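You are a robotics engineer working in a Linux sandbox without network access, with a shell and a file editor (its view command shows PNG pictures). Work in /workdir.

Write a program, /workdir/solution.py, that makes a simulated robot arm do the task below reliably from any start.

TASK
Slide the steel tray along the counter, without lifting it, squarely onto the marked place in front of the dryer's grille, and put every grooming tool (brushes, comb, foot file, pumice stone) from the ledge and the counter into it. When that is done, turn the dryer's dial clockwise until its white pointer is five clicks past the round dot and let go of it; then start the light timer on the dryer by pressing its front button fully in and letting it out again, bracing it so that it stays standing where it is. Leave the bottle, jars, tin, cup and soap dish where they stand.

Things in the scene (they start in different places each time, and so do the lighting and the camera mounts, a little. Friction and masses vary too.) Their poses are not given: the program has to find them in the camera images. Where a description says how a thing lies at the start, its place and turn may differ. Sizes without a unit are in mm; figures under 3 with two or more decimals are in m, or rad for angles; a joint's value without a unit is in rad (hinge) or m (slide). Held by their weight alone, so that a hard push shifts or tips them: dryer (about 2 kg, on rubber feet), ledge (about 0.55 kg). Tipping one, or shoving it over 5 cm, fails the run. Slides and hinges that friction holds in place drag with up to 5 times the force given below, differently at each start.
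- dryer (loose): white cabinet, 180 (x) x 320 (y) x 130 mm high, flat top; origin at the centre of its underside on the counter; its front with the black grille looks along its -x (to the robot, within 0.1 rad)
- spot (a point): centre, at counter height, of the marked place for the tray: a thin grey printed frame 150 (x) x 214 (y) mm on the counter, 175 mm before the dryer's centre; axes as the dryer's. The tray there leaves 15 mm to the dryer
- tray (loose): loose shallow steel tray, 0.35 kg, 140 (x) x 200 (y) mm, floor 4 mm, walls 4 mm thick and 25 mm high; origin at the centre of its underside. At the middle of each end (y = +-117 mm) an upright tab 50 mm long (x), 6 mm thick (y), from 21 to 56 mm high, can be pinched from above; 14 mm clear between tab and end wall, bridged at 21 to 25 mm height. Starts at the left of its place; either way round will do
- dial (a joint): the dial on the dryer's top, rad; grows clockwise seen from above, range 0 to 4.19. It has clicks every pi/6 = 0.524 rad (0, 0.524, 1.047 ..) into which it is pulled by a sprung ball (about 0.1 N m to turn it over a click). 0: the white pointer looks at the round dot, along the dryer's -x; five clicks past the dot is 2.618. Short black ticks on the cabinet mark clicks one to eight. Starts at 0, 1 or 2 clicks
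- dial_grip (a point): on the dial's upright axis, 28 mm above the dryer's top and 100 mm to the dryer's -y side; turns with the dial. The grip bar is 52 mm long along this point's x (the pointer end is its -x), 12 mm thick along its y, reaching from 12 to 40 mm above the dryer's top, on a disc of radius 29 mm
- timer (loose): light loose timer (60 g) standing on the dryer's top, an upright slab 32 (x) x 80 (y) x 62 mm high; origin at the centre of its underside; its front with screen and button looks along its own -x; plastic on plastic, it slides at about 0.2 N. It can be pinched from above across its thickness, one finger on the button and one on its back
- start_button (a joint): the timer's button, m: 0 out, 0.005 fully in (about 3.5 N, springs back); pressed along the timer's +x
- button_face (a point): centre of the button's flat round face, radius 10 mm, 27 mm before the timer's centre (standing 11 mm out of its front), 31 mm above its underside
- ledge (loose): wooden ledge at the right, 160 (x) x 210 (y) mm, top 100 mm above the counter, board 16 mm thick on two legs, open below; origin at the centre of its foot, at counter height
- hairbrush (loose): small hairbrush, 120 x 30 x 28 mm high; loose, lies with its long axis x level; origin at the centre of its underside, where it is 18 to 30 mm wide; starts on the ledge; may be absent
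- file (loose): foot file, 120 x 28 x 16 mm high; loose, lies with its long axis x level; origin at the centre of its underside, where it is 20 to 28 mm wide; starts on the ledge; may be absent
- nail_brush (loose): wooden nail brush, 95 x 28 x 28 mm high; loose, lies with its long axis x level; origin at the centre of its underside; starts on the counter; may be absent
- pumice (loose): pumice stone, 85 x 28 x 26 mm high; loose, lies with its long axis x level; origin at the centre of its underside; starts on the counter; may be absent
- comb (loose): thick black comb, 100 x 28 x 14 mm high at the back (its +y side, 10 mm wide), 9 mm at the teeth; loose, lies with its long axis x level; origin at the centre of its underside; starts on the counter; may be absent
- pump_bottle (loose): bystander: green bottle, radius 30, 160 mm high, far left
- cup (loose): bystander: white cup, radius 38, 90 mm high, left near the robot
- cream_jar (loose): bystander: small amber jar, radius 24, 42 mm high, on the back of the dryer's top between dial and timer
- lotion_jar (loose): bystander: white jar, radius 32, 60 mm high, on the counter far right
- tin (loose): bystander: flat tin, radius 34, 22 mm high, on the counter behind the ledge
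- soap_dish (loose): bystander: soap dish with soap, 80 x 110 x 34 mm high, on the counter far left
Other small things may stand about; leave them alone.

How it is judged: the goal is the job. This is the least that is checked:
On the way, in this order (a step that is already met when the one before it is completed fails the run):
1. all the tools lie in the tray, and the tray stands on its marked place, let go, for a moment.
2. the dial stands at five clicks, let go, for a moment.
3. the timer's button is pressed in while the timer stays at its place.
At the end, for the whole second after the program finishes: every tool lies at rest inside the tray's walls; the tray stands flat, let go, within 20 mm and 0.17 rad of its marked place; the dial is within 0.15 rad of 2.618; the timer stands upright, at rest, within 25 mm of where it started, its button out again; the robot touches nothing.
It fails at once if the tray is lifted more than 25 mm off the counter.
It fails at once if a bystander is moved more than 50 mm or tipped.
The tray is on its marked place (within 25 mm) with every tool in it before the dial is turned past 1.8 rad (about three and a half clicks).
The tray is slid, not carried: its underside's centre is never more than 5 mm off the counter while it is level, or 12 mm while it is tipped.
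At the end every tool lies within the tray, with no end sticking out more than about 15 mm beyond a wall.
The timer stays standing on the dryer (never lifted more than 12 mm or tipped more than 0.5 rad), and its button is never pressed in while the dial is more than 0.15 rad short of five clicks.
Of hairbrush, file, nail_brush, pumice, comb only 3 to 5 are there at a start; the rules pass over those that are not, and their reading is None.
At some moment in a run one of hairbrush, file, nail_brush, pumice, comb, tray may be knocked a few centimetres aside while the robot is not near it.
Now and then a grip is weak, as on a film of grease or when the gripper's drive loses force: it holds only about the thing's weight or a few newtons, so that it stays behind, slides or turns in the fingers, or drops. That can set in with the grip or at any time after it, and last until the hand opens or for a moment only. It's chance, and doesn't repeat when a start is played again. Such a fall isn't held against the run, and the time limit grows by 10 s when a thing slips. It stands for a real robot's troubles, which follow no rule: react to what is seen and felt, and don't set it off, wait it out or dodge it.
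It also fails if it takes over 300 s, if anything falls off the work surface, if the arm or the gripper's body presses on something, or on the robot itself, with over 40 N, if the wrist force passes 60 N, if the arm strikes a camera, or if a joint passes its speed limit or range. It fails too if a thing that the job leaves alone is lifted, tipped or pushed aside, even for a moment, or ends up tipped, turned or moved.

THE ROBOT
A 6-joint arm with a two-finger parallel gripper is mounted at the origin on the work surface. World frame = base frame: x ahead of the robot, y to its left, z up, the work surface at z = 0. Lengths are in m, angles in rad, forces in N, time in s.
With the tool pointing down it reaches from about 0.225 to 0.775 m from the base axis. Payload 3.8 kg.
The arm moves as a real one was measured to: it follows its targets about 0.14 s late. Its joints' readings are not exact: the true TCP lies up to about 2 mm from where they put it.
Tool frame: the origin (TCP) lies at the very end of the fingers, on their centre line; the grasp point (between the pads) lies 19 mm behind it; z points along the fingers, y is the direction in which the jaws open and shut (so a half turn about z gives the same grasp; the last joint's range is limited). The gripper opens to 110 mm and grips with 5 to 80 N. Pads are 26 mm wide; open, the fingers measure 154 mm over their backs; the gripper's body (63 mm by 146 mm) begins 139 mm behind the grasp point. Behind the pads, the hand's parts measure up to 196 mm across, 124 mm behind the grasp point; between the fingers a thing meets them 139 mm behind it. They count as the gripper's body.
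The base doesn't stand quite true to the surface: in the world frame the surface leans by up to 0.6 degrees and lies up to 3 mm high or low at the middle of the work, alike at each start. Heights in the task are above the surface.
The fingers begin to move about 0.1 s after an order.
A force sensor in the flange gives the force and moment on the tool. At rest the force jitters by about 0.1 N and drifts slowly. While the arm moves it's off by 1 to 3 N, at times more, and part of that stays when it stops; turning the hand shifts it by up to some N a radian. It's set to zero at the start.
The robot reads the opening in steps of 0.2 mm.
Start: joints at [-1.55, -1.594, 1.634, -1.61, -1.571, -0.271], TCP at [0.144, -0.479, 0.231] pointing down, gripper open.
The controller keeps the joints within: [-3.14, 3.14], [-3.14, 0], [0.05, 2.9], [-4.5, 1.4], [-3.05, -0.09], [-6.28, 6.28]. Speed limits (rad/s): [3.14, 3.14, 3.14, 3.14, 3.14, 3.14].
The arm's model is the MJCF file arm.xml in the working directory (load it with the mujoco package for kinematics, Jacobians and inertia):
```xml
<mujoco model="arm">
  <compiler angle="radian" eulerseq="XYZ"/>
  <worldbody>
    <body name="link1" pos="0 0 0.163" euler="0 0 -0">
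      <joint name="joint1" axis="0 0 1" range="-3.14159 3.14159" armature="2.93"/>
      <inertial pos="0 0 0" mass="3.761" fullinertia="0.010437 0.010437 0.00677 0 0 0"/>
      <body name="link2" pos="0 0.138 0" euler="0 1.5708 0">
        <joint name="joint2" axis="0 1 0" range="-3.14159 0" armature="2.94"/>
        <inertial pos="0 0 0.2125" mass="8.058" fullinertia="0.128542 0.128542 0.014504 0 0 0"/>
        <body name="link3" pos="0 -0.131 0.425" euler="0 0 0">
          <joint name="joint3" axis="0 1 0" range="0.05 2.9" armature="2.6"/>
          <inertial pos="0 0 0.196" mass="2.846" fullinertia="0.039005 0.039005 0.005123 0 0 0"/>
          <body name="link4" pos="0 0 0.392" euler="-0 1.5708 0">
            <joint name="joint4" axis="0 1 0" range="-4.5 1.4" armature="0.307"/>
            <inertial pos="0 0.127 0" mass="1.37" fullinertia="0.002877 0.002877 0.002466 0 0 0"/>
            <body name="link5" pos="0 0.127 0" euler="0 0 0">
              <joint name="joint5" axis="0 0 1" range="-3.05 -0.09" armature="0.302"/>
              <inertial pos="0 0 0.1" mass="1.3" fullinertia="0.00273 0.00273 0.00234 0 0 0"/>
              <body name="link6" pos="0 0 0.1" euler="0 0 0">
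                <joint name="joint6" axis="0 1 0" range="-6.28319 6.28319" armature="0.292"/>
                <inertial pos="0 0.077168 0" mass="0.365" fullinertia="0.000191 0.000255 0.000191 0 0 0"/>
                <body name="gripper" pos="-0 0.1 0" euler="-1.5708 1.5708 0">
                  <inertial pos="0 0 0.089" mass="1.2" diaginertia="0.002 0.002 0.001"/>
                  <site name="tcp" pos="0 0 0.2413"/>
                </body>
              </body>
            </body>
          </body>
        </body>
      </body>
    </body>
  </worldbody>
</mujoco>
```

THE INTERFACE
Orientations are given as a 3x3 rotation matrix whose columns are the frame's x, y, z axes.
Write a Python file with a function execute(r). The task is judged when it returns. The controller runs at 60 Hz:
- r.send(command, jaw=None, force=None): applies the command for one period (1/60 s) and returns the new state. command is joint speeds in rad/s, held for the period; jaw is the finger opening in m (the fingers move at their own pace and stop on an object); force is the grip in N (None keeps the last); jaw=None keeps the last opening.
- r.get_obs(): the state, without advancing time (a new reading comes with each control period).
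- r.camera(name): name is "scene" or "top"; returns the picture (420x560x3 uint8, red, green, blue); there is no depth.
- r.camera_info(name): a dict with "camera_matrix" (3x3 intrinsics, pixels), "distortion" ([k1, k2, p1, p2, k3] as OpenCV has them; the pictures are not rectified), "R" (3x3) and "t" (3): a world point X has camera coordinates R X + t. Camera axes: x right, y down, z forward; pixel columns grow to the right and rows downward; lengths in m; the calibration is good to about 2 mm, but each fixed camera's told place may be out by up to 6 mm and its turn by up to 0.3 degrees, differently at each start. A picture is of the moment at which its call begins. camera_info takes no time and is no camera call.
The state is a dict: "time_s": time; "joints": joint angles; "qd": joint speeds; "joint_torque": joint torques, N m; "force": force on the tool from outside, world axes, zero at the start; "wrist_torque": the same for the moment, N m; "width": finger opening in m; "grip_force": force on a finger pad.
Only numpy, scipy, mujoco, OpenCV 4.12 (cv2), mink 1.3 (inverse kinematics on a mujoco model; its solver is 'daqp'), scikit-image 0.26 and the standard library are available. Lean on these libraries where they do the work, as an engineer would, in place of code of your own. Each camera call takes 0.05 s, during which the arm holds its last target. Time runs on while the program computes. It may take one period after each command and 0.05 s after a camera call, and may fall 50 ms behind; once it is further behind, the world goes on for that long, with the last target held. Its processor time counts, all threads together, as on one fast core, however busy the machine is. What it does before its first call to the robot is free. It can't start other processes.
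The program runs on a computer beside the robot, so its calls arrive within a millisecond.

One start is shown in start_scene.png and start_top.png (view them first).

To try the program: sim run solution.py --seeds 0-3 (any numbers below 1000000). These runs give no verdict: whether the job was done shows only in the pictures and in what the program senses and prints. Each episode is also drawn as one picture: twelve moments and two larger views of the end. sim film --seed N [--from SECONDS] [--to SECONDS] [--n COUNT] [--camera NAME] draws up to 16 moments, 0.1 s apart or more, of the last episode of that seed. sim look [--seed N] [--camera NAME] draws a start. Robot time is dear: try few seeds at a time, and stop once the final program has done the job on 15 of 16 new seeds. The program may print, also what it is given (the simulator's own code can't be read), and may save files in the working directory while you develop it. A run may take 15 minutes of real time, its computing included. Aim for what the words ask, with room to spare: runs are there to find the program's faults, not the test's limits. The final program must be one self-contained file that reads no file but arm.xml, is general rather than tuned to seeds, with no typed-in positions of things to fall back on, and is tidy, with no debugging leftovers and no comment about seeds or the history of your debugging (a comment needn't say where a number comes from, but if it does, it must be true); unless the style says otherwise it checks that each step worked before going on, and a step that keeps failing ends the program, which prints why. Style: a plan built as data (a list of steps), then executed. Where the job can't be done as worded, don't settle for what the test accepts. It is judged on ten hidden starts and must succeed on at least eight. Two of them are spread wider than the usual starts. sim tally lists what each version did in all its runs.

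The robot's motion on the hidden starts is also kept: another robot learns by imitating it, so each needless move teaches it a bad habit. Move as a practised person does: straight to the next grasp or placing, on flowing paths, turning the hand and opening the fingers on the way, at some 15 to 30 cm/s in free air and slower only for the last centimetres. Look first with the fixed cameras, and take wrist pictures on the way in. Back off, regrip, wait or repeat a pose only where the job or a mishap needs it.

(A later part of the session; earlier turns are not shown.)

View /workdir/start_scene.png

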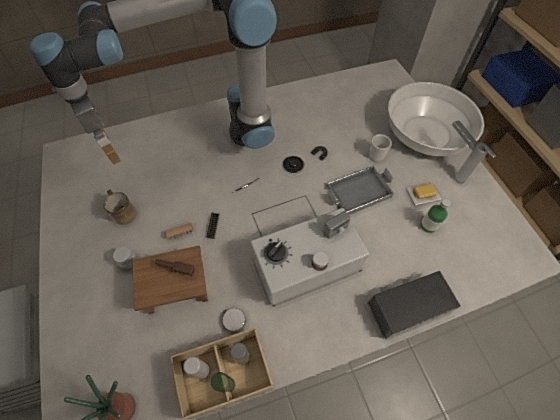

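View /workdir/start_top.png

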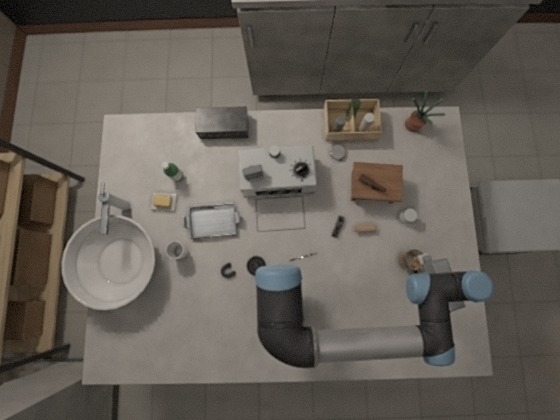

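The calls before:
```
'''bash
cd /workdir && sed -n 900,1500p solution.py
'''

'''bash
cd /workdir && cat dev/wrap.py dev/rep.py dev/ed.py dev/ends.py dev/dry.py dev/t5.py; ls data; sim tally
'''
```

```text

def resample(path, along, at):
    return np.array([np.interp(at, along, column) for column in path.T]).T


def timed(path, speed, creep):
    """A path as one pose per control period, slow in its last `creep` metres."""
    along = path_lengths(path)
    if along[-1] < 1e-4:
        return path[-1:]
    s = np.linspace(0, along[-1], max(int(along[-1] / 0.001), 8))
    ds = s[1]
    bend = np.linalg.norm(np.gradient(np.gradient(
        gaussian_filter1d(resample(path, along, s)[:, :3], 3, axis=0, mode="nearest"),
        ds, axis=0), ds, axis=0), axis=1)
    bend[:12] = bend[-12:] = 0
    limit = np.minimum(np.where(s > s[-1] - creep, CREEP, speed) ** 2, 1.5 * ACCELERATION / (bend + 1e-6))
    limit[[0, -1]] = 0
    gain = 2 * ACCELERATION * s
    v = np.sqrt(np.minimum(np.minimum.accumulate(limit - gain) + gain,
                           np.minimum.accumulate((limit + gain)[::-1])[::-1] - gain).clip(0))
    t = np.r_[0, np.cumsum(2 * ds / (v[1:] + v[:-1]))]
    progress = np.interp(np.arange(-2 * DT, t[-1] + 3 * DT, DT), t, s)
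    progress = gaussian_filter1d(progress, 2, mode="nearest")
    progress = (progress - progress[0]) / (progress[-1] - progress[0]) * s[-1]
    return resample(path, along, progress[1:])


class Arm:
    """The robot, commanded by hand poses."""
    BALL = np.array([d / np.linalg.norm(d) for d in product((-1, 0, 1), repeat=3) if any(d)])

    def __init__(self, robot):
        self.robot = robot
        self.model = mujoco.MjModel.from_xml_path("arm.xml")
        self.model.body_pos[1] = LEVEL_R.T @ (self.model.body_pos[1] - LEVEL_T)
        self.model.body_quat[1] = mink.SO3.from_matrix(LEVEL_R.T).wxyz
        self.target, self.probe = mink.Configuration(self.model), mink.Configuration(self.model)
        self.task = mink.FrameTask("tcp", "site", position_cost=1.0, orientation_cost=0.3)
        self.limits = [mink.ConfigurationLimit(self.model)]
        self.state = robot.get_obs()
        self.target.update(self.state["joints"])
        position, R, self.jaw = self.hand()
        self.pose = np.r_[position, Rotation.from_matrix(R * [1, -1, -1]).as_euler("ZYX")]
        self.grip = TOOL_GRIP
        self.zeroed_R, self.normal, self.moment = R, 0.3 * np.eye(3), np.zeros(3)
        self.force = np.zeros(3)

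    @property
    def width(self):
        return self.state["width"]

    def read_force(self, free):
        """Take off the sensor's offset, which turns with the hand; it is learnt in free air."""
        turned, reading = self.hand()[1] - self.zeroed_R, self.state["force"]
        self.force = reading - turned @ np.linalg.solve(self.normal, self.moment)
        if free and np.linalg.norm(self.force) < TOUCH_FORCE:
            self.normal += turned.T @ turned
            self.moment += turned.T @ reading

    def hand(self, joints=None):
        """Where the hand is by the joints' readings: position, rotation and opening."""
        self.probe.update(self.state["joints"] if joints is None else joints)
        data = self.probe.data
        return data.site_xpos[0].copy(), data.site_xmat[0].reshape(3, 3).copy(), self.width

    def hulls(self, joints=None):
        """Convex pieces that enclose the arm and the hand."""
        hulls = [hull.mean(0) + (hull - hull.mean(0)) * 1.15 for hull in hand_hulls(*self.hand(joints))]
        links, turns = self.probe.data.xpos, self.probe.data.xmat
        elbow = links[2] + 0.425 * turns[2].reshape(3, 3)[:, 2]
        chain = [*links[:3], elbow, *links[3:]]
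        radii = (0.085, 0.085, 0.08, 0.08, 0.07, 0.07, 0.065, 0.055)
        return hulls + [np.vstack([a + radius * self.BALL, b + radius * self.BALL])
                        for a, b, radius in zip(chain, chain[1:], radii)]

    def solve(self, configuration, pose, rounds):
        self.task.set_target(mink.SE3.from_rotation_and_translation(
            mink.SO3.from_matrix(hand_rotation(pose)), pose[:3]))
        for _ in range(rounds):
            speeds = mink.solve_ik(configuration, [self.task], DT, "daqp", 1e-6, limits=self.limits)
            configuration.integrate_inplace(speeds / max(1, np.abs(speeds).max() * DT / 0.4), DT)
        return configuration.q

    def joints_for(self, pose):
        self.probe.update(self.target.q)
        return self.solve(self.probe, pose, 8)

    def step(self, pose=None, free=False):
        """Send the hand towards a pose for one period."""
        self.pose = self.pose if pose is None else np.array(pose)
        before = self.target.q
        speeds = (self.solve(self.target, self.pose, 1) - before) / DT
        speeds /= max(1, np.abs(speeds).max() / 2.7)
        self.target.update(before + speeds * DT)
        self.state = self.robot.send(speeds, jaw=self.jaw, force=self.grip)
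        self.read_force(free)

    def wait(self, seconds, until=lambda: False):
        for _ in range(round(seconds / DT)):
            if until():
                break
            self.step()

    def follow(self, path, speed=CRUISE, creep=0.0, watch=None):
        """Follow a path of hand poses; True if it ended early by touching something.

        watch is called with the length still to go; if it raises, the hand is stopped first.
        """
        poses = timed(path, speed, creep)
        left = path_lengths(poses)[-1] - path_lengths(poses)
        bump = max(BUMP_FORCE, np.linalg.norm(self.force) + TOUCH_FORCE)
        calm = None
        for i, pose in enumerate(poses):
            self.step(pose, free=speed == CRUISE and 0.04 < left[i] < left[0] - 0.04)
            force = self.force
            if calm is None and left[i] < creep:
                calm = force
            if np.linalg.norm(force) > bump or (calm is not None and force[2] - calm[2] > TOUCH_FORCE):
                self.recoil(poses[max(i - 9, 0)], force)
                return True
            try:
                if watch:
                    watch(left[i])
            except StepFailed:
                for pose in resample(poses, np.arange(len(poses)), i + np.cumsum(np.linspace(1, 0, 14))):
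                    self.step(pose)
                raise
        return False

    def recoil(self, pose, force):
        """Take the target back to where the lagging hand is, and a little away from the contact."""
        goal = np.r_[self.hand()[0] + 0.0015 * force / np.linalg.norm(force), pose[3:]]
        for _ in range(3):
            self.step(goal)
        self.wait(0.15)

    def start_closing(self, grip):
        self.jaw, self.grip = 0.0, grip
        self.step()

    def wait_for_grip(self, each_period=None):
        """Wait until the fingers have stopped closing."""
        widths = []
        while len(widths) < 60:
            widths.append(self.width)
            pressing = self.state["grip_force"] > 0.7 * self.grip or len(widths) > 30
            if pressing and len(widths) > 3 and abs(widths[-4] - widths[-1]) < 0.0003:
                break
            self.step(each_period() if each_period else None)

    def move_fingers(self, width, speed):
        """Take the fingers gently from where they are to an opening."""
        for self.jaw in np.linspace(self.width, width, int(abs(width - self.width) / speed / DT) + 2):
            self.step()

    def let_go(self, gap):
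        """Open the fingers by a gap."""
        self.jaw = min(self.width + gap, 0.11)
        self.wait(0.6, until=lambda: self.width > self.jaw - gap / 2 and self.state["grip_force"] < 1)


# -------------------------------------------------------------------------------------- planning

def hand_points(width, spacing):
    """Points on the fingers and the body, in the frame of the hand."""
    heights = np.r_[np.arange(0, 0.147, spacing), 0.147]
    backs = np.interp(heights, FINGER_HEIGHTS, FINGER_THICKNESS)
    across = (-1, 0, 1) if spacing < 0.015 else (-1, 1)
    finger = np.array([(k * FINGER_HALF_WIDTH, width / 2 + y, -h) for h, back in zip(heights, backs)
                       for k in across for y in ((0, back) if h < 0.07 else (back,))])
    body = list(product((-0.032, 0.032), np.linspace(-0.073, 0.073, 5), (-0.158,)))
    return np.vstack([finger, finger * [1, -1, 1], body])


def body_points(shape):
    """Points on the long edges of a thing, in its own frame."""
    return np.vstack([list(product(np.linspace(low[0], high[0], 5), (low[1], high[1]), (low[2], high[2])))
                      for low, high in zip(shape.low, shape.high)])


def placed(poses, points):
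    """Points of the hand's frame in the world, for each of some hand poses."""
    poses = np.atleast_2d(poses)
    return points @ hand_rotation(poses).transpose(0, 2, 1) + poses[:, None, :3]


def clearance(points, things, most=0.03):
    """For each set of points (one set per row), the room to the nearest thing, up to `most`."""
    room = np.full(len(points), most)
    for thing in things:
        doubt = DOUBT.get(thing.name, 0)
        near = points[..., 2] < thing.z + thing.shape.height + most + doubt
        near &= ((points[..., :2] - thing.pose[:2]) ** 2).sum(-1) < (thing.shape.radius + most + doubt) ** 2
        if near.any():
            np.minimum.at(room, np.nonzero(near)[0], thing.distance(points[near]) - doubt)
    return room


def nearest_yaw(yaw, now):
    """Of the hand's yaws that give the same grasp, the nearest one that the wrist has room for."""
    options = yaw % np.pi + np.pi * np.arange(3)
    options = options[(options > 0.6) & (options < 6.6)]
    return options[np.abs(options - now).argmin()]


def curve(start, goal, leads, handles, aside):
    """A path that leaves and comes in straight along the fingers, with a Bezier arc between.

    leads: the lengths of the straight ends; handles: how far the arc swings out beyond each.
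    """
    ends, backs = np.array([start[:3], goal[:3]]), -hand_rotation(np.array([start, goal]))[:, :, 2]
    out, into = ends + backs * np.c_[leads]
    rise, fall = ends + backs * np.c_[np.add(leads, handles)]
    u = np.linspace(0, 1, 50)[:, None]
    arc = (1 - u) ** 3 * out + 3 * u * (1 - u) * ((1 - u) * rise + u * fall) + u ** 3 * into
    arc += aside * (4 * u * (1 - u)) ** 2
    share = np.r_[0, np.cumsum(np.linalg.norm(np.diff(arc, axis=0), axis=1))][:, None]
    share /= share[-1]
    angles = start[3:] + (goal[3:] - start[3:]) * share ** 2 * (3 - 2 * share)
    return np.vstack([start, np.hstack([arc, angles]), goal])


def route(start, goal, points, obstacles, leads):
    """The shortest of a family of arcs that keeps points of the hand clear of the obstacles."""
    line = goal[:3] - start[:3]
    span = np.linalg.norm(line[:2])
    across = np.array([-line[1], line[0], 0]) / (span + 1e-6)
    across *= -np.sign(across @ (start[:3] + goal[:3]))  # towards the robot
    least = np.where(np.array(leads) > 0.01, np.clip(0.3 * span, 0.01, 0.07), 0.005)
    swings = [(a, b) for a, b in product((0, 0.04, 0.09, 0.16, 0.26), repeat=2)]
    options = []
    for swing, aside in product(swings, (0, 0.03, 0.07)):
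        path = curve(start, goal, np.add(leads, np.multiply(swing, 0.2)), least + swing, aside * across)
        along = path_lengths(path)
        options.append((along[-1] + 0.7 * aside, along, path))
    best, best_cost = None, np.inf
    for cost, along, path in sorted(options, key=lambda option: option[0]):
        if cost > best_cost:
            break
        s = np.linspace(min(leads[0], 0.03), along[-1] - leads[1], 26)
        wanted = np.minimum(0.02, 0.005 + 0.3 * np.minimum(s - s[0], s[-1] - s))
        room = clearance(placed(resample(path, along, s), points), obstacles, 0.02)
        cost += 5 * np.maximum(wanted - room, 0).sum() + 100 * np.maximum(-room, 0).sum()
        if cost < best_cost:
            best, best_cost = path, cost
    return best


@dataclass
class Grasp:
    """A pinch across a tool."""
    pose: np.ndarray  # of the hand
    opening: float
    room: float


def plan_grasp(tool, obstacles, yaw_now):
    """The plainest pinch across a tool that leaves the hand room, or else the roomiest."""
    width, tall = 2 * tool.shape.half[1], tool.shape.height > 0.02
    shifts = {"hairbrush": (0.012, 0.025, 0.04, -0.015, -0.035), "file": (0.008, 0.025, 0.04, -0.015, -0.035)}
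    shifts = shifts.get(tool.name, (0, -0.012, 0.012, -0.024, 0.024, -0.032, 0.032))
    tilts = [(0, 0)] + [tilt for a in (0.12, 0.24, 0.36) for s in (-a, a) for tilt in ((s, 0), (0, s))
                        if tall or abs(tilt[1]) < 0.3]
    yaw = nearest_yaw(tool.pose[2], yaw_now)

    def effort(option):
        shift, gap, (pitch, roll) = option
        return 25 * abs(shift - shifts[0]) + 45 * (0.028 - gap) + 3 * abs(pitch) + 5 * abs(roll)

    best = None
    for shift, gap, (pitch, roll) in sorted(product(shifts, (0.028, 0.018, 0.01), tilts), key=effort):
        opening = width + gap
        lowest_corner = opening / 2 * abs(np.sin(roll)) + FINGER_HALF_WIDTH * abs(np.sin(pitch))
        tips = max(0.009 if tall else 0.003, lowest_corner + 0.002)
        pose = hand_pose(tool.to_world([shift, 0, tips]), yaw, pitch, roll)
        pose[:2] += hand_rotation(pose)[:2, 2] * max(tool.shape.height / 2 - tips, 0)
        points = np.maximum(placed(pose, hand_points(opening, 0.009)), [-9, -9, tool.z + 0.009])
        room = clearance(points, obstacles)[0]
        merit = min(room, 0.005) - 0.001 * effort((shift, gap, (pitch, roll)))
        if best is None or merit > best[0]:
            best = merit, Grasp(pose, opening, room)
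        if room >= 0.005:
            break
    return best[1]


def tray_slots(names):
    """Each tool's place across the tray, from the right. A full tray leaves the fingers least room,
    so there the flat tools, which go in before their neighbours, lie between the tall ones."""
    if len(names) == len(TOOLS):
        names = ("hairbrush", "file", "pumice", "comb", "nail_brush")
    widths = np.array([2 * SHAPES[name].half[1] for name in names])
    gaps = np.r_[1.25, np.ones(len(names) - 1), 1.25]
    gaps *= (2 * TRAY_INSIDE[1] - widths.sum()) / gaps.sum()
    return dict(zip(names, np.cumsum(gaps[:-1] + widths) - widths / 2 - TRAY_INSIDE[1]))


def plan_slide(scene):
    """The tray's poses on its way to the marked place, keeping off the things that must stay put."""
    start, goal = scene["tray"].pose, scene.spot.pose
    change = np.r_[goal[:2] - start[:2], wrap(goal[2] - start[2], np.pi)]
    rim = rectangle(0.07, 0.1, 20)[0] + [0, 0, 0.008]
    u = np.linspace(0, 1, 40)

    def merit(poses):
        points = np.array([Thing("tray", pose).to_world(rim) for pose in poses[::2]])
        loose = [scene[name] for name in scene.tools if scene[name].z != TRAY_FLOOR]
        return (10 * clearance(points, scene.others("tray", *TOOLS), 0.01).sum()
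                + clearance(points, loose, 0.008).sum())

    paces = (u, 1 - (1 - u) ** 2, u ** 2, 1 - (1 - u) ** 5, u ** 4, 1 - (1 - u) ** 20)
    return max((start + change * np.c_[ahead, u, turn] for ahead in paces for turn in paces[:3]),
               key=merit)


# --------------------------------------------------------------------------------------- the job

class Job:
    """The steps of the job, and what they share: the arm, the cameras and the scene."""

    def __init__(self, robot):
        self.robot, self.arm, self.scene = robot, Arm(robot), Scene()
        self.cameras = {name: Camera(robot.camera_info(name), blur) for name, blur in CAMERA_BLUR.items()}
        self.lost = {}  # tools whose pose is unknown, with the point near which they must be
        self.tray_doubtful = False
        self.slots = {}

    # Looking

    def look(self, names=("scene", "top"), shots=1, held=()):
        hulls = self.arm.hulls() + list(held)
        pictures = [[self.robot.camera(name) for _ in range(shots)] for name in names]
        return [View(self.cameras[name], np.mean(shot, axis=0, dtype=np.float32), hulls)
                for name, shot in zip(names, pictures)]

    def survey(self):
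        self.scene.survey(self.look(shots=2), self.arm.hand())
        if len(self.scene.tools) < 3:
            raise StepFailed(f"at least three tools must be there, but only {self.scene.tools} are seen")
        self.slots = tray_slots(self.scene.tools)

    def shown(self, points, joints=None, things=()):
        """For each camera, the share of some points that neither the arm nor the things hide."""
        hulls = self.arm.hulls(joints) + [hull for thing in things for hull in thing.hulls()]
        return {name: 1 - sample(camera.mask(hulls), camera.project(points[None])).mean()
                for name, camera in self.cameras.items()}

    def last_glance(self, name, path, held=lambda: ()):
        """A watch for a path, which checks on the way in that a thing has not been knocked aside."""
        thing, along = self.scene[name], path_lengths(path)
        points = thing.to_world(body_points(thing.shape))
        tall = [other for other in self.scene.surroundings(thing)
                if other.z + other.shape.height > thing.z + 0.055]
        plan = []
        for left in (0.09, 0.14, 0.2, 0.28):
            pose = resample(path, along, along[-1] - left - 0.03)
            shown = self.shown(points, self.arm.joints_for(pose), tall)
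            if max(shown.values()) > (0.5 if name == "tray" else 0.75):
                plan = [(left, max(shown, key=shown.get))] if left < along[-1] else []
                break

        def watch(left):
            if plan and left < plan[0][0]:
                if self.scene.seems_moved(name, self.look([plan.pop()[1]], held=held())):
                    self.doubt(name)
                    raise StepFailed(f"the {name} seems to have moved")

        return watch

    def doubt(self, name):
        if name == "tray":
            self.tray_doubtful = True
        else:
            self.lost[name] = self.scene[name].origin

    def stand_back(self, point, reach, held=None):
        """Move the hand, no further than needed, so that the cameras see the place round a point."""
        area = grid(area_round(point, reach), reach / 2.01, point[2]).reshape(-1, 3)
        now, bearing = self.arm.pose, np.arctan2(point[1], point[0])
        options = [hand_pose(rot(bearing + turn) @ [radius, 0, 0] + [0, 0, max(now[2], 0.15) + 0.05], now[3])
                   for turn in (-0.85, -0.6, -0.35, 0.35, 0.6, 0.85) for radius in (0.36, 0.5, 0.62)
                   if abs(bearing + turn) < 0.9]

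        def merit(pose):
            shown = self.shown(area, self.arm.joints_for(pose))
            return shown["top"] + 0.5 * shown["scene"] - np.linalg.norm(pose[:3] - now[:3])

        goal = max([now] + options, key=merit)
        if goal is not now:
            self.travel(goal, self.arm.width, lead_in=0.001, held=held)
            self.arm.wait(0.15)

    def relocate(self, name):
        """Find a lost tool again: from where the hand is if that will do, or else from further back."""
        near = self.lost[name]
        self.scene.things.pop(name, None)
        if not self.scene.find_again(name, self.look(), near, 0.1, is_tool):
            self.stand_back(near, 0.12)
            views = self.look(shots=2)
            if self.scene.seems_moved("tray", views):
                self.scene.find_tray(views)
            if not any(self.scene.find_again(name, views, near, reach, test) for reach, test in
                       ((0.12, may_be_tool), (0.25, is_tool), (0.15, is_something))):
                raise StepFailed(f"the {name} cannot be found")
        del self.lost[name]

    def relocate_tray(self, held=None):
        hulls = lambda: [placed(self.arm.pose, held)[0]] if held is not None else []
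        views = self.look(held=hulls())
        if not self.scene.find_tray(views):
            self.stand_back(self.scene["tray"].origin, 0.13, held)
            views = self.look(held=hulls())
            if not self.scene.find_tray(views):
                raise StepFailed("the tray cannot be found")
        self.tray_doubtful = False
        self.check_contents(views)

    def check_tray(self, views):
        """Bring the poses of the tray and of the tools in it up to date, as far as the views allow."""
        if self.scene.seems_moved("tray", views):
            self.tray_doubtful = not self.scene.find_tray(views)
        if not self.tray_doubtful:
            self.check_contents(views)

    def check_contents(self, views):
        for name in self.scene.tools:
            tool = self.scene[name]
            if tool.z == TRAY_FLOOR and self.scene.seems_moved(name, views):
                self.scene.find_again(name, views, tool.origin, 0.07, is_tool)

    def undone(self):
        """The steps needed to have all the tools in the tray and the tray on its place."""
        steps = [stow_step(name) for name in self.slots if name in self.lost or not self.scene.in_tray(name)]
        return steps + ([] if self.scene.tray_on_spot() and not self.tray_doubtful else [SLIDE_STEP])

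    # Moving

    def plan_travel(self, goal, opening, lead_in, held=None):
        arm = self.arm
        points = hand_points(max(opening, min(arm.width, 0.06)), 0.021)
        if held is not None:
            points = np.vstack([points, held])
        here = placed(arm.pose, points)
        lead_out = next((lead for lead in (0.001, 0.015, 0.025, 0.035) if arm.pose[2] + lead > 0.02 and clearance(
            here + [0, 0, lead], self.scene.others())[0] > (0.004 if lead > 0.01 else 0.02)), 0.05)
        return route(arm.pose, goal, points, self.scene.others(), (lead_out, lead_in)), lead_out

    def travel(self, goal, opening, lead_in, creep=0.0, held=None, check=None):
        """Go to a pose in one arc, setting the fingers on the way; True if it ended by a touch.

        held: points of the tool in the hand; check: the thing to glance at on the way in.
        """
        arm = self.arm
        path, lead_out = self.plan_travel(goal, opening, lead_in, held)
        length = path_lengths(path)[-1]
        carried = lambda: [] if held is None else [placed(arm.pose, held)[0] * 1.0]
        glance = self.last_glance(check, path, carried) if check else None

        def watch(left):
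            if held is not None and arm.width < 0.006:
                raise StepFailed("the tool slipped out of the fingers")
            if held is None and length - left > min(lead_out + 0.03, length / 2):
                arm.jaw = opening
            if glance:
                glance(left)

        return arm.follow(path, CRUISE, creep, watch)

    def reach(self, goal, opening, lead_in, creep, check):
        """Bring the open fingers round a thing."""
        if self.travel(goal, opening, lead_in, creep, check=check) and \
                np.linalg.norm(self.arm.pose[:3] - goal[:3]) > 0.005:
            if check:
                self.doubt(check)
            self.rise(0.04)
            raise StepFailed("the hand met something on its way")

    def rise(self, height):
        goal = self.arm.pose - np.r_[height * hand_rotation(self.arm.pose)[:, 2], 0, 0, 0]
        self.arm.follow(np.array([self.arm.pose, goal]))

    # The steps

    def slide_tray(self):
        arm, scene = self.arm, self.scene
        if self.tray_doubtful:
            self.relocate_tray()
        if scene.tray_on_spot():
            return
        poses, opening = plan_slide(scene), 0.04

        def hand_path(side):
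            yaw = nearest_yaw(poses[0, 2], arm.pose[3]) - poses[0, 2]
            return np.array([hand_pose(Thing("tray", pose).to_world([0, side * TAB_Y, 0.034]), pose[2] + yaw)
                             for pose in poses])

        def merit(path):
            fixed = [thing for thing in scene.others("tray") if thing.z != TRAY_FLOOR]
            room = clearance(placed(path[::3], hand_points(opening, 0.012)), fixed, 0.008).min()
            return room - 0.005 * np.linalg.norm(path[0, :3] - arm.pose[:3])

        path = max(map(hand_path, (-1, 1)), key=merit)
        self.reach(path[0], opening, 0.03, 0.015, "tray")
        arm.grip = TRAY_GRIP
        arm.move_fingers(0.0, 0.15)
        arm.wait_for_grip()
        if not 0.002 < arm.width < TAB_THICKNESS + 0.002:
            arm.let_go(0.03)
            self.doubt("tray")
            raise StepFailed("the fingers did not close on the tray's tab")
        blocked = arm.follow(path, SLIDE_SPEED)
        arm.wait(0.1)
        slipped = not 0.002 < arm.width < TAB_THICKNESS + 0.001
        arm.let_go(0.02)
        scene.move_tray(poses[np.linalg.norm(path[:, :3] - arm.pose[:3], axis=1).argmin()])
        self.tray_doubtful = blocked or slipped or scene.seems_moved("tray", self.look())
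        if self.tray_doubtful:
            self.relocate_tray()
        if not scene.tray_on_spot():
            raise StepFailed("the tray did not reach its place")

    def stow(self, name):
        """Pick a tool up and lay it in the tray."""
        arm, scene = self.arm, self.scene
        if name in self.lost:
            self.relocate(name)
        if scene.in_tray(name, overhang=0.0) and not self.in_the_way(name):
            return
        tool = scene[name]
        grasp = plan_grasp(tool, scene.others(name), arm.pose[3])
        self.reach(grasp.pose, grasp.opening, 0.03, tool.shape.height - 0.003, name)
        arm.start_closing(TOOL_GRIP)
        self.check_tray(self.look())
        arm.wait_for_grip()
        try:
            if not 0.008 < arm.width < 2 * tool.shape.half[1] + 0.007:
                raise StepFailed(f"the fingers did not close on the {name}")
            del scene.things[name]
            self.carry_to_tray(tool, grasp)
        except StepFailed:
            scene.things.pop(name, None)
            self.lost[name] = np.r_[arm.hand()[0][:2], tool.z]
            arm.jaw = grasp.opening
            raise

    def in_the_way(self, name):
        """Whether a tool in the tray lies on the slot of one that is still to come."""
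        tool, tray = self.scene[name], self.scene["tray"]
        across = (tool.to_world(tool.shape.corners) - tray.origin) @ rot(wrap(tray.pose[2], np.pi))[:, 1]
        return any(across.min() - 0.017 < slot < across.max() + 0.017 for other, slot in self.slots.items()
                   if other != name and not self.scene.in_tray(other))

    def carry_to_tray(self, tool, grasp):
        arm, scene = self.arm, self.scene
        upright = grasp.pose * [1, 1, 1, 1, 1, 0]
        shift, _, tips = tool.to_local(grasp.pose[:3])
        upright[:3] = tool.to_world([shift, 0, tips])
        held = (tool.to_world(body_points(tool.shape)) - upright[:3]) @ hand_rotation(upright)
        gap = 0.006 if len(self.slots) == len(TOOLS) else 0.009
        for _ in range(TRIES):
            if self.tray_doubtful:
                self.relocate_tray(held)
            laid, goal = self.plan_laying(tool, upright, held, gap)
            try:
                self.travel(goal, arm.width, 0.03, 0.024, held, check="tray")
                break
            except StepFailed:
                if not self.tray_doubtful:
                    raise
        arm.wait(0.08)
        short = np.linalg.norm(arm.pose[:3] - goal[:3])
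        if short > 0.05:
            raise StepFailed(f"the {tool.name} met something on its way")
        arm.let_go(gap)
        scene.things[tool.name] = laid
        if short > 0.008:
            raise StepFailed(f"the {tool.name} touched down too early")

    def plan_laying(self, tool, upright, held, gap):
        """(tool, hand pose): the free place in the tray that is nearest the tool's own slot."""
        tray = self.scene["tray"]
        axes, grip = rot(wrap(tray.pose[2], np.pi)), tool.to_local(upright[:3])
        fingers = hand_points(self.arm.width + gap, 0.006)
        nearest = nearest_yaw(tray.pose[2], upright[3])
        shifts = sorted(np.arange(-0.078, 0.079, 0.003) - self.slots[tool.name], key=abs)
        options, best = [0.0] + shifts, None
        for yaw, shift in product((nearest, nearest + np.pi * np.sign(np.pi - nearest)), options):
            pose = np.r_[(tray.origin + axes[:, 1] * (self.slots[tool.name] + shift))[:2],
                         tool.pose[2] + yaw - upright[3]]
            laid = Thing(tool.name, pose, TRAY_FLOOR)
            goal = hand_pose(laid.to_world(grip + [0, 0, 0.0015]), yaw, upright[4])
            room = clearance(placed(goal, np.vstack([fingers, held])), self.scene.others(), 0.005)[0]
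            merit = min(room, -0.001) - 0.03 * abs(shift) - 0.003 * (yaw != nearest)
            if best is None or merit > best[0]:
                best = merit, laid, goal
            if room >= -0.001:
                break
        return best[1:]

    def turn_dial(self):
```

```text
import sys,pickle,os,time,traceback; sys.path.insert(0,'/workdir')
import numpy as np, solution as so
class Log:
    def __init__(s,r): s.r=r; s.L=[]; s.P=[]; s.job=None
    def get_obs(s): s.o=s.r.get_obs(); s.o0=s.o; return s.o
    def send(s,v,jaw=None,force=None):
        s.o=s.r.send(v,jaw=jaw,force=force); s.L.append((s.o,s.job.arm.pose.copy(),jaw,force)); return s.o
    def camera_info(s,c): return s.r.camera_info(c)
    def camera(s,c): im=s.r.camera(c); s.P.append((c,s.o,im)); return im
def execute(r):
    R=Log(r); init=so.Job.__init__; calls=[]
    def i2(self,rb): init(self,rb); R.job=self
    so.Job.__init__=i2
    sm=so.Scene.seems_moved; rf=so.Scene.refine; last=[None]
    def rf2(s,*a,**k): last[0]=rf(s,*a,**k); return last[0]
    def sm2(s,n,v):
        m=sm(s,n,v); f=last[0]
        calls.append(dict(t=R.o['time_s'],name=n,things={k:(t.pose.copy(),t.z) for k,t in s.things.items()},pic=len(R.P),nv=len(v),moved=m,fit=f and (f.share,f.gain,f.visible,f.thing.pose-s[n].pose)))
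        return m
    so.Scene.refine=rf2; so.Scene.seems_moved=sm2
    try: so.execute(R)
    except Exception: traceback.print_exc(file=sys.stdout)
    S=R.job.scene; end={c:r.camera(c) for c in('scene','top')}
    tag='%04d'%(int(abs(r.camera_info('top')['t'][0])*1e7)%10000); print('log',tag)
    pickle.dump(dict(L=R.L,P=R.P,calls=calls,end=end,endobs=R.o,obs=R.o0,scene=[p[2] for p in R.P[:2]],top=[p[2] for p in R.P[2:4]],scene_info=r.camera_info('scene'),top_info=r.camera_info('top'),
       cams={c:(k.R,k.eye) for c,k in R.job.cameras.items()},things={k:(t.pose.copy(),t.z) for k,t in S.things.items()},spot=S.spot.pose,light=S.light),open('/workdir/data/r%s.pkl'%tag,'wb'))
import sys,pickle; sys.path.insert(0,'/workdir')
from solution import *
from t5 import Still
from common import save
def load(tag):
    d=pickle.load(open('/workdir/data/r%s.pkl'%tag,'rb')); J=Job(Still(d))
    for c,(R,e) in d['cams'].items(): J.cameras[c].R,J.cameras[c].eye=R,e
    J.scene.light=d['light']; J.scene.spot=Thing('tray',d['spot']); J.scene.things={k:Thing(k,p,z) for k,(p,z) in d['things'].items()}
    return d,J
def view(d,J,i):
    c,o,im=d['P'][i]; J.arm.state=o; return View(J.cameras[c],im.astype(np.float32),J.arm.hulls())
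def crop(v,things,at,r,sc,draw=True):
    c=np.round(v.camera.project(at)).astype(int)-r
    a=cv2.resize(v.rgb[max(c[1],0):c[1]+2*r,max(c[0],0):c[0]+2*r]*190,(2*r*sc,)*2,interpolation=cv2.INTER_CUBIC)
    m=cv2.resize(v.arm[max(c[1],0):c[1]+2*r,max(c[0],0):c[0]+2*r],(2*r*sc,)*2,interpolation=cv2.INTER_NEAREST); a[m>0,1]+=25
    for t in things if draw else []:
        for f in t.shape.tops[(1 if t.name=='tray' else 0):]:
            p=t.to_world(t.shape.corners[t.shape.faces[f]])
            cv2.polylines(a,[((v.camera.project(p)-c+.5)*sc*16-8).astype(np.int32)],1,(255,0,0) if t.name in TOOLS else (0,0,255),1,8,4)
    return a
def sheet(ims,n,path):
    ims=ims+[ims[0]*0]*(-len(ims)%n); save(path,np.vstack([np.hstack(ims[i:i+n]) for i in range(0,len(ims),n)]))
def plot(d,path,t0=0,t1=999):
    L=[l for l in d['L'] if t0<=l[0]['time_s']<=t1]; t=np.array([l[0]['time_s'] for l in L]); im=np.full((900,2000,3),255,np.uint8); X=(t-t[0])/(t[-1]-t[0])*1990
    def ln(y,c): cv2.polylines(im,[(np.c_[X,y]*16).astype(np.int32)],0,c,1,16,4)
    F=np.array([l[0]['force'] for l in L])
    for k in range(-20,21,10): ln(X*0+200-k*8,(220,220,220))
    for k,c in enumerate(((255,0,0),(0,160,0),(0,0,255))): ln(200-F[:,k]*8,c)
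    ln(650-np.array([l[0]['width'] for l in L])*2500,(0,0,0)); ln(650-np.array([l[0]['grip_force'] for l in L])*4,(255,0,255)); ln(890-np.array([l[1][2] for l in L])*900,(0,0,255))
    for s in range(int(t[0])+1,int(t[-1])+1): cv2.putText(im,str(s),(int((s-t[0])/(t[-1]-t[0])*1990),15),0,.4,(0,0,0))
    save(path,im)
if __name__=='__main__':
    d,J=load(sys.argv[1]); ims=[]
    for c in d['calls']:
        f=c['fit']; print('%.1f %-10s nv%d %s'%(c['t'],c['name'],c['nv'],'MOVED' if c['moved'] else '     '),f and 'share %.2f gain %d vis %.2f d %s'%(f[0],f[1],f[2],(f[3]*1000).round(1)))
        if c['name']=='tray' or c['nv']==1 or c['moved']:
            th=[Thing(k,p,z) for k,(p,z) in c['things'].items()]
            for i in range(c['pic']-c['nv'],c['pic']):
                a=crop(view(d,J,i),th,np.r_[c['things'][c['name']][0][:2],c['things'][c['name']][1]],40,4); cv2.putText(a,'%.1f %s'%(c['t'],c['name']),(3,15),0,.5,(255,255,0)); ims.append(a)
    sheet(ims,6,'/tmp/c.png'); plot(d,'/tmp/d.png')
class F:
    def __init__(s,p='/workdir/solution.py'): s.p=p; s.s=open(p).read()
    def rep(s,a,b):
        assert s.s.count(a)==1,(s.s.count(a),a); s.s=s.s.replace(a,b)
    def cut(s,a,b,new):
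        assert s.s.count(a)==1,(s.s.count(a),a); i=s.s.index(a); j=s.s.index(b,i) if b else len(s.s); s.s=s.s[:i]+new+s.s[j:]
    def save(s): open(s.p,'w').write(s.s)
from rep import *
ims=[]
for tag in sys.argv[1:]:
    d,J=load(tag); J.arm.state=d['endobs']
    for c in('scene','top'):
        v=View(J.cameras[c],d['end'][c].astype(np.float32),[]); a=crop(v,[],J.scene.spot.to_world([.09,0,.05]),55,4,False); cv2.putText(a,tag,(3,15),0,.6,(255,0,0)); ims.append(a)
sheet(ims,4,'/tmp/e.png')
import sys,glob,pickle,time,io,contextlib; sys.path.insert(0,'/workdir')
import numpy as np, solution as so
from multiprocessing import Pool
class Fake:
    def __init__(s,d): s.d=d; s.q=d['obs']['joints'].copy(); s.t=0; s.w=.11; s.jaw=.11; s.gf=0; s.L=[]; s.job=None; s.cpu=None; s.gaps=[]; s.k=0; s.obj=0
    def get_obs(s): return dict(joints=s.q.copy(),force=np.zeros(3),time_s=s.t,width=s.w,grip_force=s.gf)
    def send(s,v,jaw=None,force=None):
        if s.cpu and time.process_time()-s.cpu>.05: s.gaps.append((round(s.t,1),round(time.process_time()-s.cpu,2)))
        s.q=s.q+v/60; s.t+=1/60
        J=s.job; p=J.arm.pose
        stop=.037 if p[2]>.13 and np.linalg.norm(p[:2]-J.scene['timer'].pose[:2])<.03 else .012 if np.linalg.norm(p[:2]-J.scene['dial'].pose[:2])<.02 and p[2]<.15 else .006 if abs(p[2]-.034)<1e-4 else .028
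        if s.gf==0: s.obj=min(stop,s.w)
        s.w=max(s.w+np.clip(jaw-s.w,-.004,.004),s.obj if jaw<s.w else 0); s.gf=force if jaw<s.w-.001 and s.w<=s.obj+1e-6 else 0
        s.L.append(np.r_[s.t,s.q,v,p,s.w,np.linalg.norm(J.arm.hand(s.q)[0]-p[:3]),so.clearance(so.placed(p,so.hand_points(s.w,.01)),J.scene.others('tray','dial','timer','ledge','dryer',*so.TOOLS))[0],so.clearance(so.placed(p,so.hand_points(s.w,.01)[lambda_(s.w)]),[J.scene[n] for n in('ledge','dryer')])[0]])
        s.cpu=time.process_time(); return s.get_obs()
    def camera_info(s,c): return s.d[c+'_info']
    def camera(s,c): s.k+=1; return s.d[c][s.k%len(s.d[c])]
def lambda_(w): return so.hand_points(w,.01)[:,2]<-.025
def one(f):
    r=Fake(pickle.load(open(f,'rb'))); init=so.Job.__init__
    def i2(self,rb): init(self,rb); r.job=self
    so.Job.__init__=i2; sm=so.Scene.seems_moved; rd=so.Job.read_dial
    so.Scene.seems_moved=lambda s,n,v: sm(s,n,v) and False
    so.Job.read_dial=lambda s: setattr(s.scene,'clicks',5)
    b=io.StringIO()
    try:
      with contextlib.redirect_stdout(b): so.execute(r)
    finally: so.Job.__init__=init; so.Scene.seems_moved=sm; so.Job.read_dial=rd
    L=np.array(r.L)
    return '%s T %.1f vmax %.2f q6 %.1f..%.1f q3min %.2f ikerr %.4f room %.3f %.3f zmax %.2f gaps %s\n'%(f[-8:-4],r.t,np.abs(L[:,7:13]).max(),L[:,6].min(),L[:,6].max(),L[:,3].min(),L[:,20].max(),L[:,21].min(),L[:,22].min(),L[200:,15].max(),r.gaps)+''.join(l+'\n' for l in b.getvalue().splitlines() if 'done' not in l),L
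if __name__=='__main__':
    R=Pool(4).map(one,sorted(glob.glob(sys.argv[1])))
    for r in R: print(r[0],end='')
    import cv2
    ims=[]
    for _,L in R[:4]:
        im=np.full((900,1000,3),255,np.uint8); P=L[:,13:16]; v=np.linalg.norm(np.diff(P,axis=0),axis=1)*60
        for pts in (np.c_[500-P[:,1]*900,650-P[:,0]*900-0],np.c_[500-P[:,1]*900,780-P[:,2]*900],np.c_[L[1:,0]*22,895-v*350]): cv2.polylines(im,[(pts*16).astype(np.int32)],0,(200,0,0),1,16,4)
        ims.append(im)
    ims+=[ims[0]]*(4-len(ims)); cv2.imwrite('/tmp/c.png',np.vstack([np.hstack(ims[:2]),np.hstack(ims[2:])]))
import sys,io,contextlib,glob; sys.path.insert(0,'/workdir')
from solution import *
import solution, pickle, time
from multiprocessing import Pool
from common import save
class Still:
    def __init__(s,d): s.d=d; s.k=0
    def get_obs(s): return s.d['obs']
    def camera_info(s,c): return s.d[c+'_info']
    def camera(s,c): s.k+=1; return s.d[c][s.k%len(s.d[c])]
def one(f):
    d=pickle.load(open(f,'rb')); J=Job(Still(d)); t=time.process_time(); V=J.look(shots=2); S=J.scene; S.survey(V,J.arm.hand())
    s='%s %.1fs clicks %s timer %s '%(f[-8:-4],time.process_time()-t,S.clicks,np.round(S.dbg,2) if hasattr(S,'dbg') else '')
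    for n in S.tools:
        g=plan_grasp(S[n],S.others(n),np.pi); r=S.refine(S[n],V,0)
        s+=' | %s %.2f'%(n[:4],r.share)
        if g.room<.012 or g.opening<.055: s+=' s%.0f o%.0f t%s room %.0f'%(S[n].to_local(g.pose[:3])[0]*1000,g.opening*1000,g.pose[4:],g.room*1000)
    s+=' '+str([p.label[:12] for p in make_plan(S)][0])
    return s,S,V
def crop(S,V,nm,r,sc):
    out=[]
    for v in V:
        c=np.round(v.camera.project(S[nm].origin+[0,0,S[nm].shape.height/2])).astype(int)-r
        a=cv2.resize(v.rgb[max(c[1],0):c[1]+2*r,max(c[0],0):c[0]+2*r]*(300 if nm=='hairbrush' else 190),(2*r*sc,)*2,interpolation=cv2.INTER_CUBIC)
        for t in S.things.values():
            for f in t.shape.tops:
                p=t.to_world(t.shape.corners[t.shape.faces[f]])
                cv2.polylines(a,[((v.camera.project(p)-c+.5)*sc*16-8).astype(np.int32)],1,(0,0,255),1,8,4)
        out.append(a)
    return np.hstack(out)
if __name__=='__main__':
    R=Pool(4).map(one,sorted(glob.glob(sys.argv[1])))
    for r in R: print(r[0])
    for nm,r,sc in (('timer',25,5),('hairbrush',25,5),('tray',42,3),('lotion_jar',25,4),('pumice',25,5),('dial',15,6),('cup',30,3)):
        ims=[crop(S,V,nm,r,sc) if nm in S.things else np.zeros((2*r*sc,4*r*sc,3)) for _,S,V in R]; ims+=[ims[0]*0]*(-len(ims)%4)
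        save('/tmp/%s.png'%nm,np.vstack([np.hstack(ims[i:i+4]) for i in range(0,len(ims),4)]))
g000.pkl
g001.pkl
g002.pkl
g003.pkl
g004.pkl
g005.pkl
g006.pkl
g007.pkl
g008.pkl
g009.pkl
g010.pkl
g011.pkl
g012.pkl
g013.pkl
g014.pkl
g015.pkl
g016.pkl
g017.pkl
g018.pkl
g019.pkl
r4347.pkl
r5740.pkl
r5907.pkl
r6010.pkl
r9569.pkl
version 1, dev/grab.py: 2 runs, on seeds 0-1; peak wrist force 0 N, highest fall 0 mm, largest shift of a thing to be left alone 0 mm
version 2, dev/grab.py: 18 runs, on seeds 2-19; peak wrist force 0 N, highest fall 0 mm, largest shift of a thing to be left alone 0 mm
version 3, dev/explore.py: 1 runs, on seeds 0; peak wrist force 31 N, highest fall 0 mm, largest shift of a thing to be left alone 0 mm
version 4, dev/explore.py: 1 runs, on seeds 0; peak wrist force 17 N, highest fall 0 mm, largest shift of a thing to be left alone 0 mm
version 5, dev/wrap.py: 5 runs, on seeds 0-4; peak wrist force 13 N, highest fall 0 mm, largest shift of a thing to be left alone 4 mm
The program as it stands hasn't run.
```

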